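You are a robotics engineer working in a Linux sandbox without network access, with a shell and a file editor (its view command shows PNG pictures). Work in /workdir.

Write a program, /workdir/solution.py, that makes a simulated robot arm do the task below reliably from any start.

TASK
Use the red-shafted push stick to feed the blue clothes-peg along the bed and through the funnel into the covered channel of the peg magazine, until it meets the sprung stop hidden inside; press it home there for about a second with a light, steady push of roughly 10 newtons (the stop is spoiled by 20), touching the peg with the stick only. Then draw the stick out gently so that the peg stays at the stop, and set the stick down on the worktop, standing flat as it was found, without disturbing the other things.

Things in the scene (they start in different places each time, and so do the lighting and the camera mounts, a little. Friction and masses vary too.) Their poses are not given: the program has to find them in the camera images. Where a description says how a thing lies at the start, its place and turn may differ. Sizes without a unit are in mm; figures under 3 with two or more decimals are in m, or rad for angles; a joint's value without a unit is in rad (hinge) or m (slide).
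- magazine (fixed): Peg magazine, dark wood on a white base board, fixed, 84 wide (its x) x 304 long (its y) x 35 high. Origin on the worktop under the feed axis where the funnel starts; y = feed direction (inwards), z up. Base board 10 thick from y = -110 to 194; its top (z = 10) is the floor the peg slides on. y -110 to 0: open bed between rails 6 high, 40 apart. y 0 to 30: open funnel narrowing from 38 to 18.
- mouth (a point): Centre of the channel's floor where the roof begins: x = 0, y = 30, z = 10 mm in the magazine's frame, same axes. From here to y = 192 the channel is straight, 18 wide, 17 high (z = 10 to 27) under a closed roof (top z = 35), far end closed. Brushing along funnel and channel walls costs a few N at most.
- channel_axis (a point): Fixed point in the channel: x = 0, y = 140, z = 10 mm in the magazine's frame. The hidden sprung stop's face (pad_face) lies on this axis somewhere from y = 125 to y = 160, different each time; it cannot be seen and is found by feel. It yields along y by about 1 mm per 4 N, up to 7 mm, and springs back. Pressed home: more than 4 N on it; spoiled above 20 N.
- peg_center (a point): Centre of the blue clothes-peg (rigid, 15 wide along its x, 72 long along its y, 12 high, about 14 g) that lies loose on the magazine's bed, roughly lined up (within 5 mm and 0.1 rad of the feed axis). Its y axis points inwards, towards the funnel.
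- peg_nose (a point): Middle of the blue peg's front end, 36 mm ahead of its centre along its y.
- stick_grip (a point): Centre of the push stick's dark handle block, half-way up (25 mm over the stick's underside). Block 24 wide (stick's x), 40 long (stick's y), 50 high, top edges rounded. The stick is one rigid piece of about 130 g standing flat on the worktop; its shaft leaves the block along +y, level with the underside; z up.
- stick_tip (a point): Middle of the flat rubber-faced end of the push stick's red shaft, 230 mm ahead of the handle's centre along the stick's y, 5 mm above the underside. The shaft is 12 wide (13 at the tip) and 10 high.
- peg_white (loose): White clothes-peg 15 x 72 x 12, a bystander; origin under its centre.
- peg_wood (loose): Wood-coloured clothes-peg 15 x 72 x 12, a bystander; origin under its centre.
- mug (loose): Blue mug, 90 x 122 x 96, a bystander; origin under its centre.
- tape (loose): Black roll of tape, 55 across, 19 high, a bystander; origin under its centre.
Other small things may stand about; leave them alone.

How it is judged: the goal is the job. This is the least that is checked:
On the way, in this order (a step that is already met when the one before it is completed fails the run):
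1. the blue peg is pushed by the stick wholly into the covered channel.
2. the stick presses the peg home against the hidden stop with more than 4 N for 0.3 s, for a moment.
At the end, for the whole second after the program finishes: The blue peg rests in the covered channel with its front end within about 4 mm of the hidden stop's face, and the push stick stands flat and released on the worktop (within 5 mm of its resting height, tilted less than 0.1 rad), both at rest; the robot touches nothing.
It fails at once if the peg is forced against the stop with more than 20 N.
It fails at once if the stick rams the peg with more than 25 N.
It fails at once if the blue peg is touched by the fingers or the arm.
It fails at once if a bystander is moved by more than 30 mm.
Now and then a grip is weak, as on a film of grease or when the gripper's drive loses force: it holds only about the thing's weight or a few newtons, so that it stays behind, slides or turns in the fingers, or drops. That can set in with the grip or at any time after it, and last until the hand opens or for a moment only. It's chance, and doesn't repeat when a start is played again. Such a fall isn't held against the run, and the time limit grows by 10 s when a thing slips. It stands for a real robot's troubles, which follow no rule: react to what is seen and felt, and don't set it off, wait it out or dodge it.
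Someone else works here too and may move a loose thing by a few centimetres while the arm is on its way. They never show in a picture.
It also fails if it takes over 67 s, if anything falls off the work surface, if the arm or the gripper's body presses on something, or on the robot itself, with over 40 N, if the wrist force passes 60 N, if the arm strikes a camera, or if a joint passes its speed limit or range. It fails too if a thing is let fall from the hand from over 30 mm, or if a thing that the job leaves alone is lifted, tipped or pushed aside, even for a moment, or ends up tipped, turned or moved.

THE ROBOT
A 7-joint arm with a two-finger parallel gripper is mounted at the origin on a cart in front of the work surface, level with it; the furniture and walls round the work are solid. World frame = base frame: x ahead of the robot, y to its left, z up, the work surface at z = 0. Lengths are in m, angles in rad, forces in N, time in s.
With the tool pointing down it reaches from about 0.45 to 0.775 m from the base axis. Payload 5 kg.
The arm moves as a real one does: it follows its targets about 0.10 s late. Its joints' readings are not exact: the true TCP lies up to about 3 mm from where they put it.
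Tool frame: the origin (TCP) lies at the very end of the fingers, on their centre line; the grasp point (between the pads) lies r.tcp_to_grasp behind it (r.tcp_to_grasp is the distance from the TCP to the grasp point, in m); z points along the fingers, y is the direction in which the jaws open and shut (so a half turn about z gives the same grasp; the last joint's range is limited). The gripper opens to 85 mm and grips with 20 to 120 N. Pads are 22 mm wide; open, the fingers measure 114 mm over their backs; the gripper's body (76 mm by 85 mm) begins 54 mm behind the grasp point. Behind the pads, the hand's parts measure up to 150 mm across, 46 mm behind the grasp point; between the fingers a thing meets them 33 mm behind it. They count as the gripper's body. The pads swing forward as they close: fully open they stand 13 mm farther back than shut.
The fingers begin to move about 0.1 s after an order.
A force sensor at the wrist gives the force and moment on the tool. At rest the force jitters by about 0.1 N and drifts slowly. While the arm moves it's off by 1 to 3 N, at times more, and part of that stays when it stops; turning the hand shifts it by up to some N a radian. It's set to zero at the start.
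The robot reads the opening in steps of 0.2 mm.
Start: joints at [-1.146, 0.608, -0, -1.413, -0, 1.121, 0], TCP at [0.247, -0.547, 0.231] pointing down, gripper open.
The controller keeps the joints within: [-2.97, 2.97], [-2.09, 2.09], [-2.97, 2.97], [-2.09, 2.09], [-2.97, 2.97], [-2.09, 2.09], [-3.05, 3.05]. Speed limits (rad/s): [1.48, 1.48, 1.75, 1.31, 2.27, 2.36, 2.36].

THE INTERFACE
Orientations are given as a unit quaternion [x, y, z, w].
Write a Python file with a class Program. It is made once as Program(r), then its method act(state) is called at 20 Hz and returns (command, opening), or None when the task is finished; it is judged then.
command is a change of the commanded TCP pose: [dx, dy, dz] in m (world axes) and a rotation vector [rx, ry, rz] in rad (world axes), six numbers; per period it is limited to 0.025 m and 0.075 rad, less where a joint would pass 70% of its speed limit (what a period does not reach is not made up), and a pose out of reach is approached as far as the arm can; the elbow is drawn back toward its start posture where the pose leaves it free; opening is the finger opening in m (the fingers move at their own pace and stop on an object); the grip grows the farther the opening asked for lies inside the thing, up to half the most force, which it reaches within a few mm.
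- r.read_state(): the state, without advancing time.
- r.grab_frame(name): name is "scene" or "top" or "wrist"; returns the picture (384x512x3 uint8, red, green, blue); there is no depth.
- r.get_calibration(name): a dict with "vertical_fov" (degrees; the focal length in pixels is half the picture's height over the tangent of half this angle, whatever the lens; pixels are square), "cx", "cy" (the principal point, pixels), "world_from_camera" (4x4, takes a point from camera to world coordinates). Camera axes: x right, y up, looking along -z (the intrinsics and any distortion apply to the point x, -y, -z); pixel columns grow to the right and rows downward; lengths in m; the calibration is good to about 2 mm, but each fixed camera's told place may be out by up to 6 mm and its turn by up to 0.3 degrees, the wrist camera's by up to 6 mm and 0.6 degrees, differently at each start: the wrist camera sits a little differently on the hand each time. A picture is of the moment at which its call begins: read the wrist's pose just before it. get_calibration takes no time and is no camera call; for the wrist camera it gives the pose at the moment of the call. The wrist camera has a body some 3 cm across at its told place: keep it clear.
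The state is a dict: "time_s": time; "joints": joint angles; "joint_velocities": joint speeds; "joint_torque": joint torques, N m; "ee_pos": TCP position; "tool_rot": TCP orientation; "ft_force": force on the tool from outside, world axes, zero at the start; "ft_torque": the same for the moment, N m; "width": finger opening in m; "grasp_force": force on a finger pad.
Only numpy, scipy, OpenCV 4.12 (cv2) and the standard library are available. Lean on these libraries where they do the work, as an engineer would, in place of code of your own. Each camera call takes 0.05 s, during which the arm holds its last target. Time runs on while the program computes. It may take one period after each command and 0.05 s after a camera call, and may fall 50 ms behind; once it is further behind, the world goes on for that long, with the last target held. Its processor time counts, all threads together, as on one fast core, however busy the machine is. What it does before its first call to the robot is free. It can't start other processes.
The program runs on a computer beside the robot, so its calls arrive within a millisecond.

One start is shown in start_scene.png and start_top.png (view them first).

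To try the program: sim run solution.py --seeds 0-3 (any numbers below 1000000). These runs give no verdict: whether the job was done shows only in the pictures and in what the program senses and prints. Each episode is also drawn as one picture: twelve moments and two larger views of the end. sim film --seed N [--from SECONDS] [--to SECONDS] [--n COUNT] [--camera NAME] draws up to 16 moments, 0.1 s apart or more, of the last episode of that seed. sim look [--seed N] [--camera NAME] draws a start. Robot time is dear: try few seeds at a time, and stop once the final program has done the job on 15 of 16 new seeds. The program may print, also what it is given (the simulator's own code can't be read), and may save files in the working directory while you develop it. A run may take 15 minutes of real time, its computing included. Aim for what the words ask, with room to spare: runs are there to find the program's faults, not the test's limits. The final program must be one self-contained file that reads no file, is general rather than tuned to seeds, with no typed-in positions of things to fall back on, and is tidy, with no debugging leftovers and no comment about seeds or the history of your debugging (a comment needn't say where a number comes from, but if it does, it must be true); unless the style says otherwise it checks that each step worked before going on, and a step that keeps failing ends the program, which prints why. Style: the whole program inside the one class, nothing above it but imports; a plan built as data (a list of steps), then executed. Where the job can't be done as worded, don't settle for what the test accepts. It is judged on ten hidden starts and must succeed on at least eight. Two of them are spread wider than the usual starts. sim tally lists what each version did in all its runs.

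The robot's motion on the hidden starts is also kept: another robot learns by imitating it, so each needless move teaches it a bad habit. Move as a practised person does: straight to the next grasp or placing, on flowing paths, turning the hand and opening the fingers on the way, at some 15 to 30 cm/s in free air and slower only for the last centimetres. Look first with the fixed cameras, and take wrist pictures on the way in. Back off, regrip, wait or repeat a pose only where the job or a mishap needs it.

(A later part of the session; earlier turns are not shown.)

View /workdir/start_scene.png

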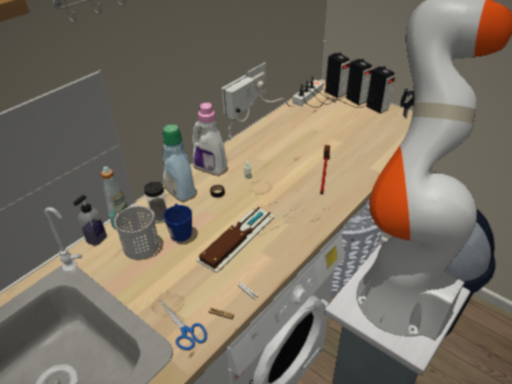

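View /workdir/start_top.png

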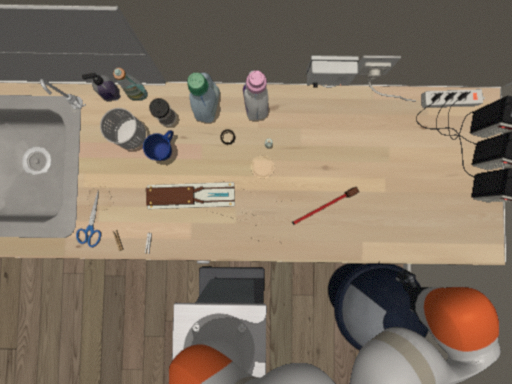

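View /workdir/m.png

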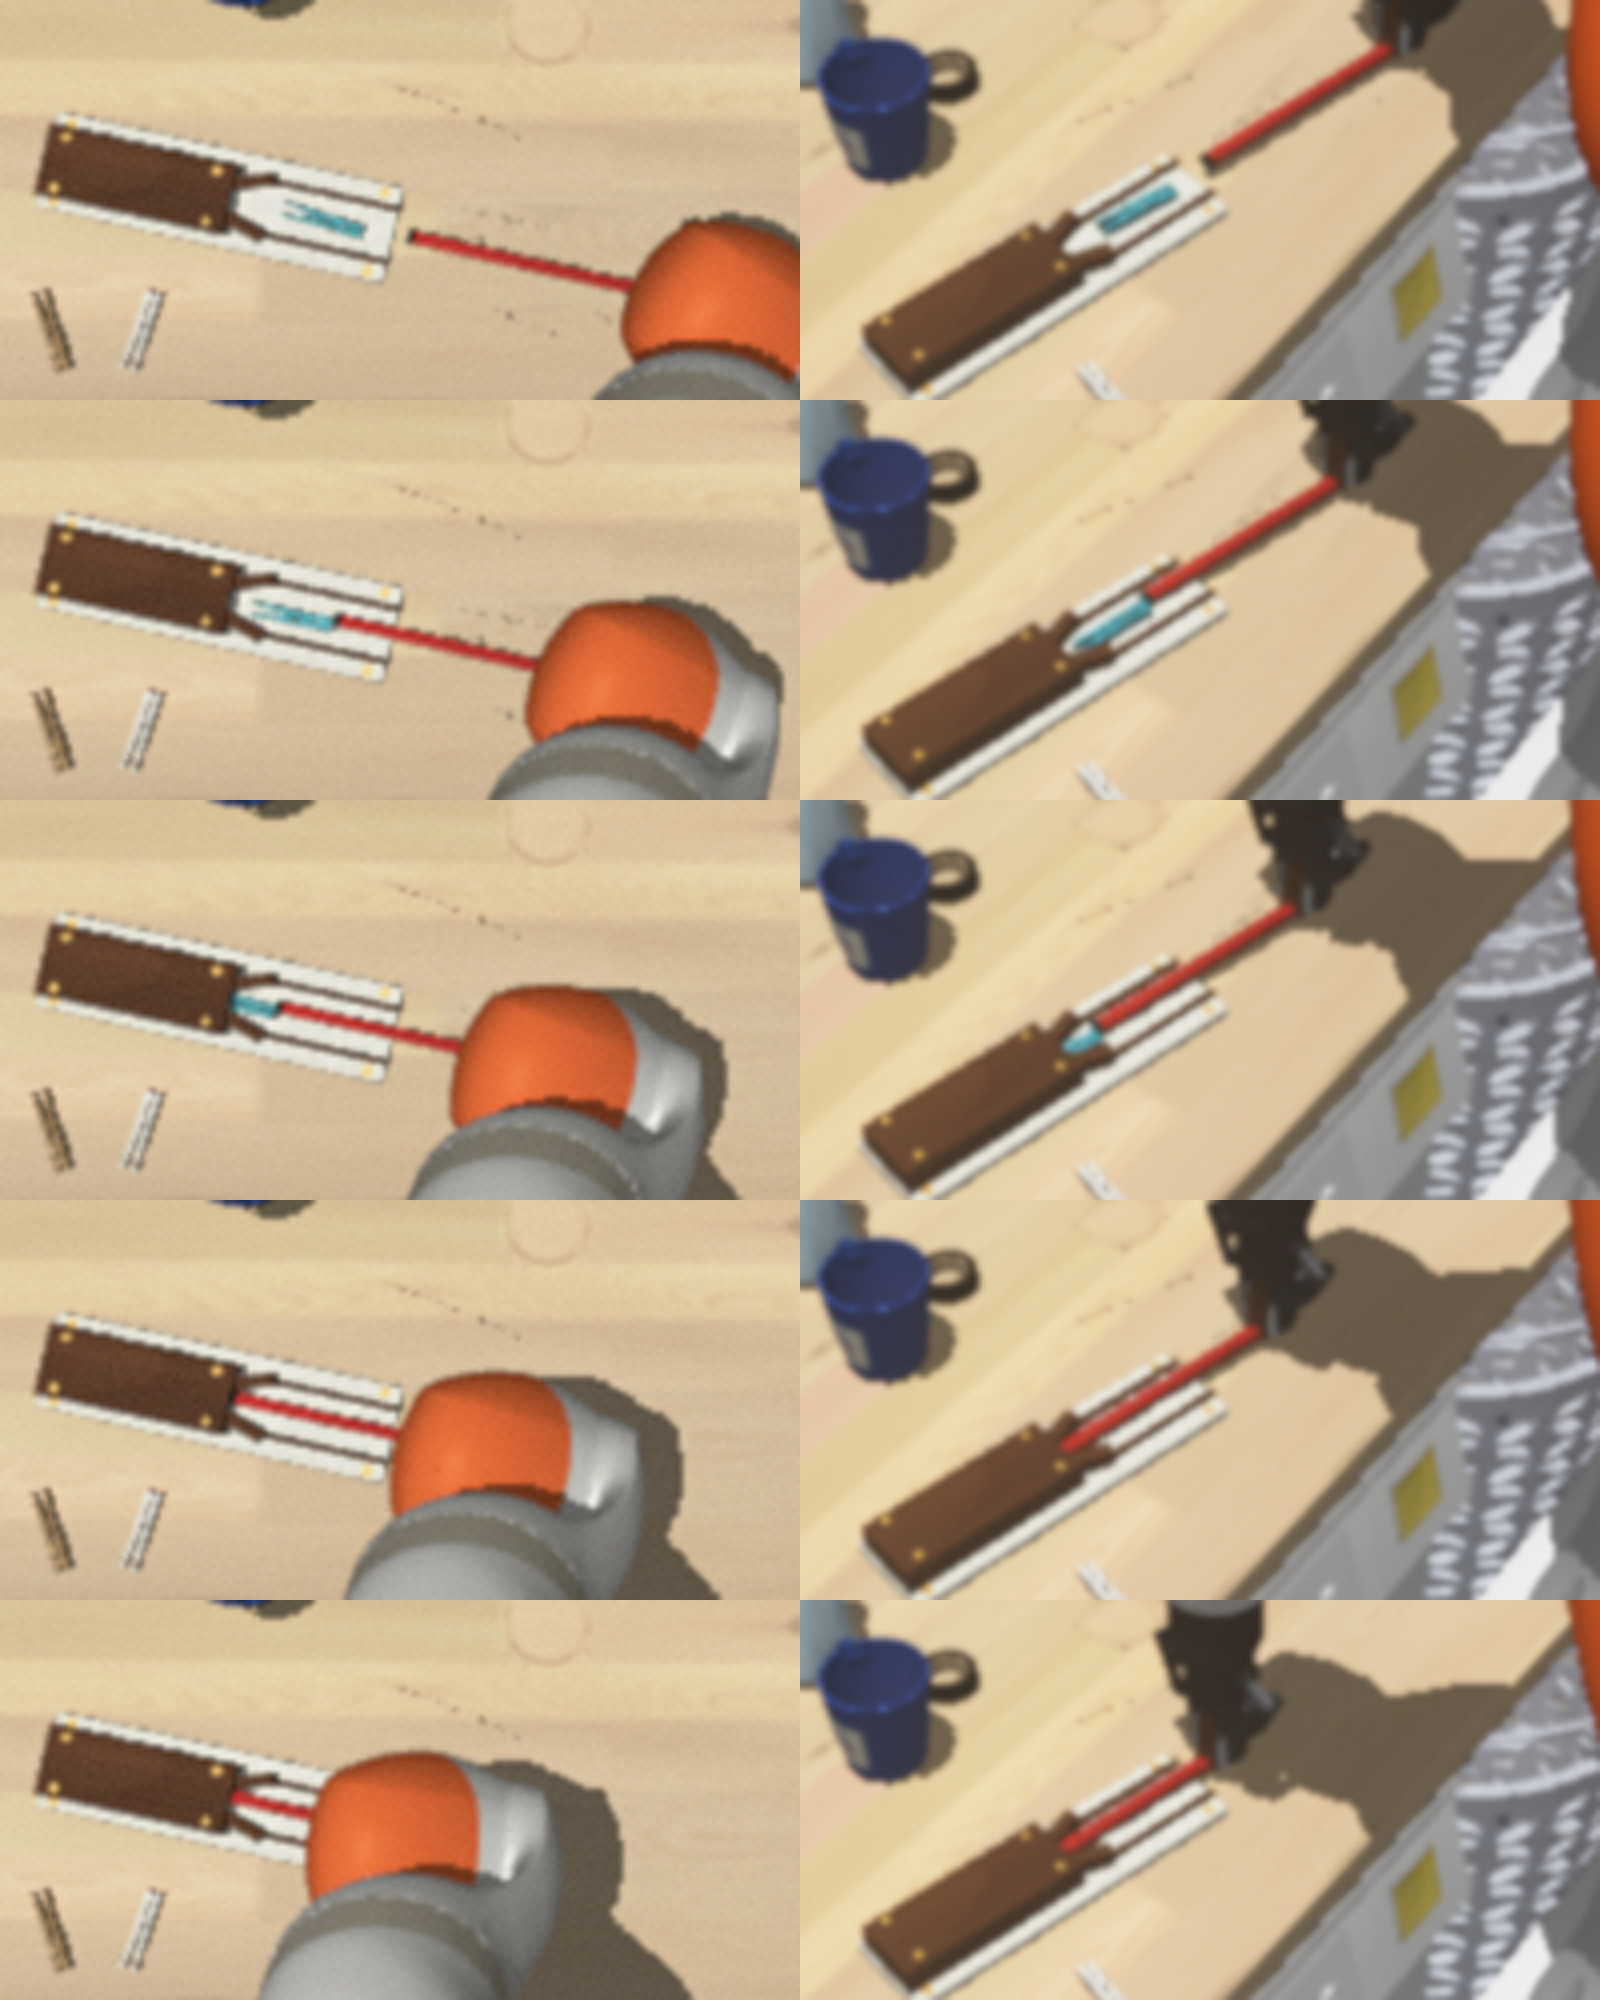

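```bash
cd /workdir; mkdir -p looks; for s in $(seq 10 45); do p=$(sim look --seed $s --camera top | sed 's/picture: //'); cp $p looks/top_$s.png; done; python3 -c "
import cv2,numpy as np
I=[cv2.imread(f'looks/top_{i}.png')[60:280,90:470] for i in range(10,46)]
for i,im in enumerate(I): cv2.putText(im,str(i+10),(5,15),0,.5,(0,255,255))
cv2.imwrite('m.png',np.vstack([np.hstack(I[i:i+5]) for i in range(0,35,5)]))"
```

View /workdir/m.png

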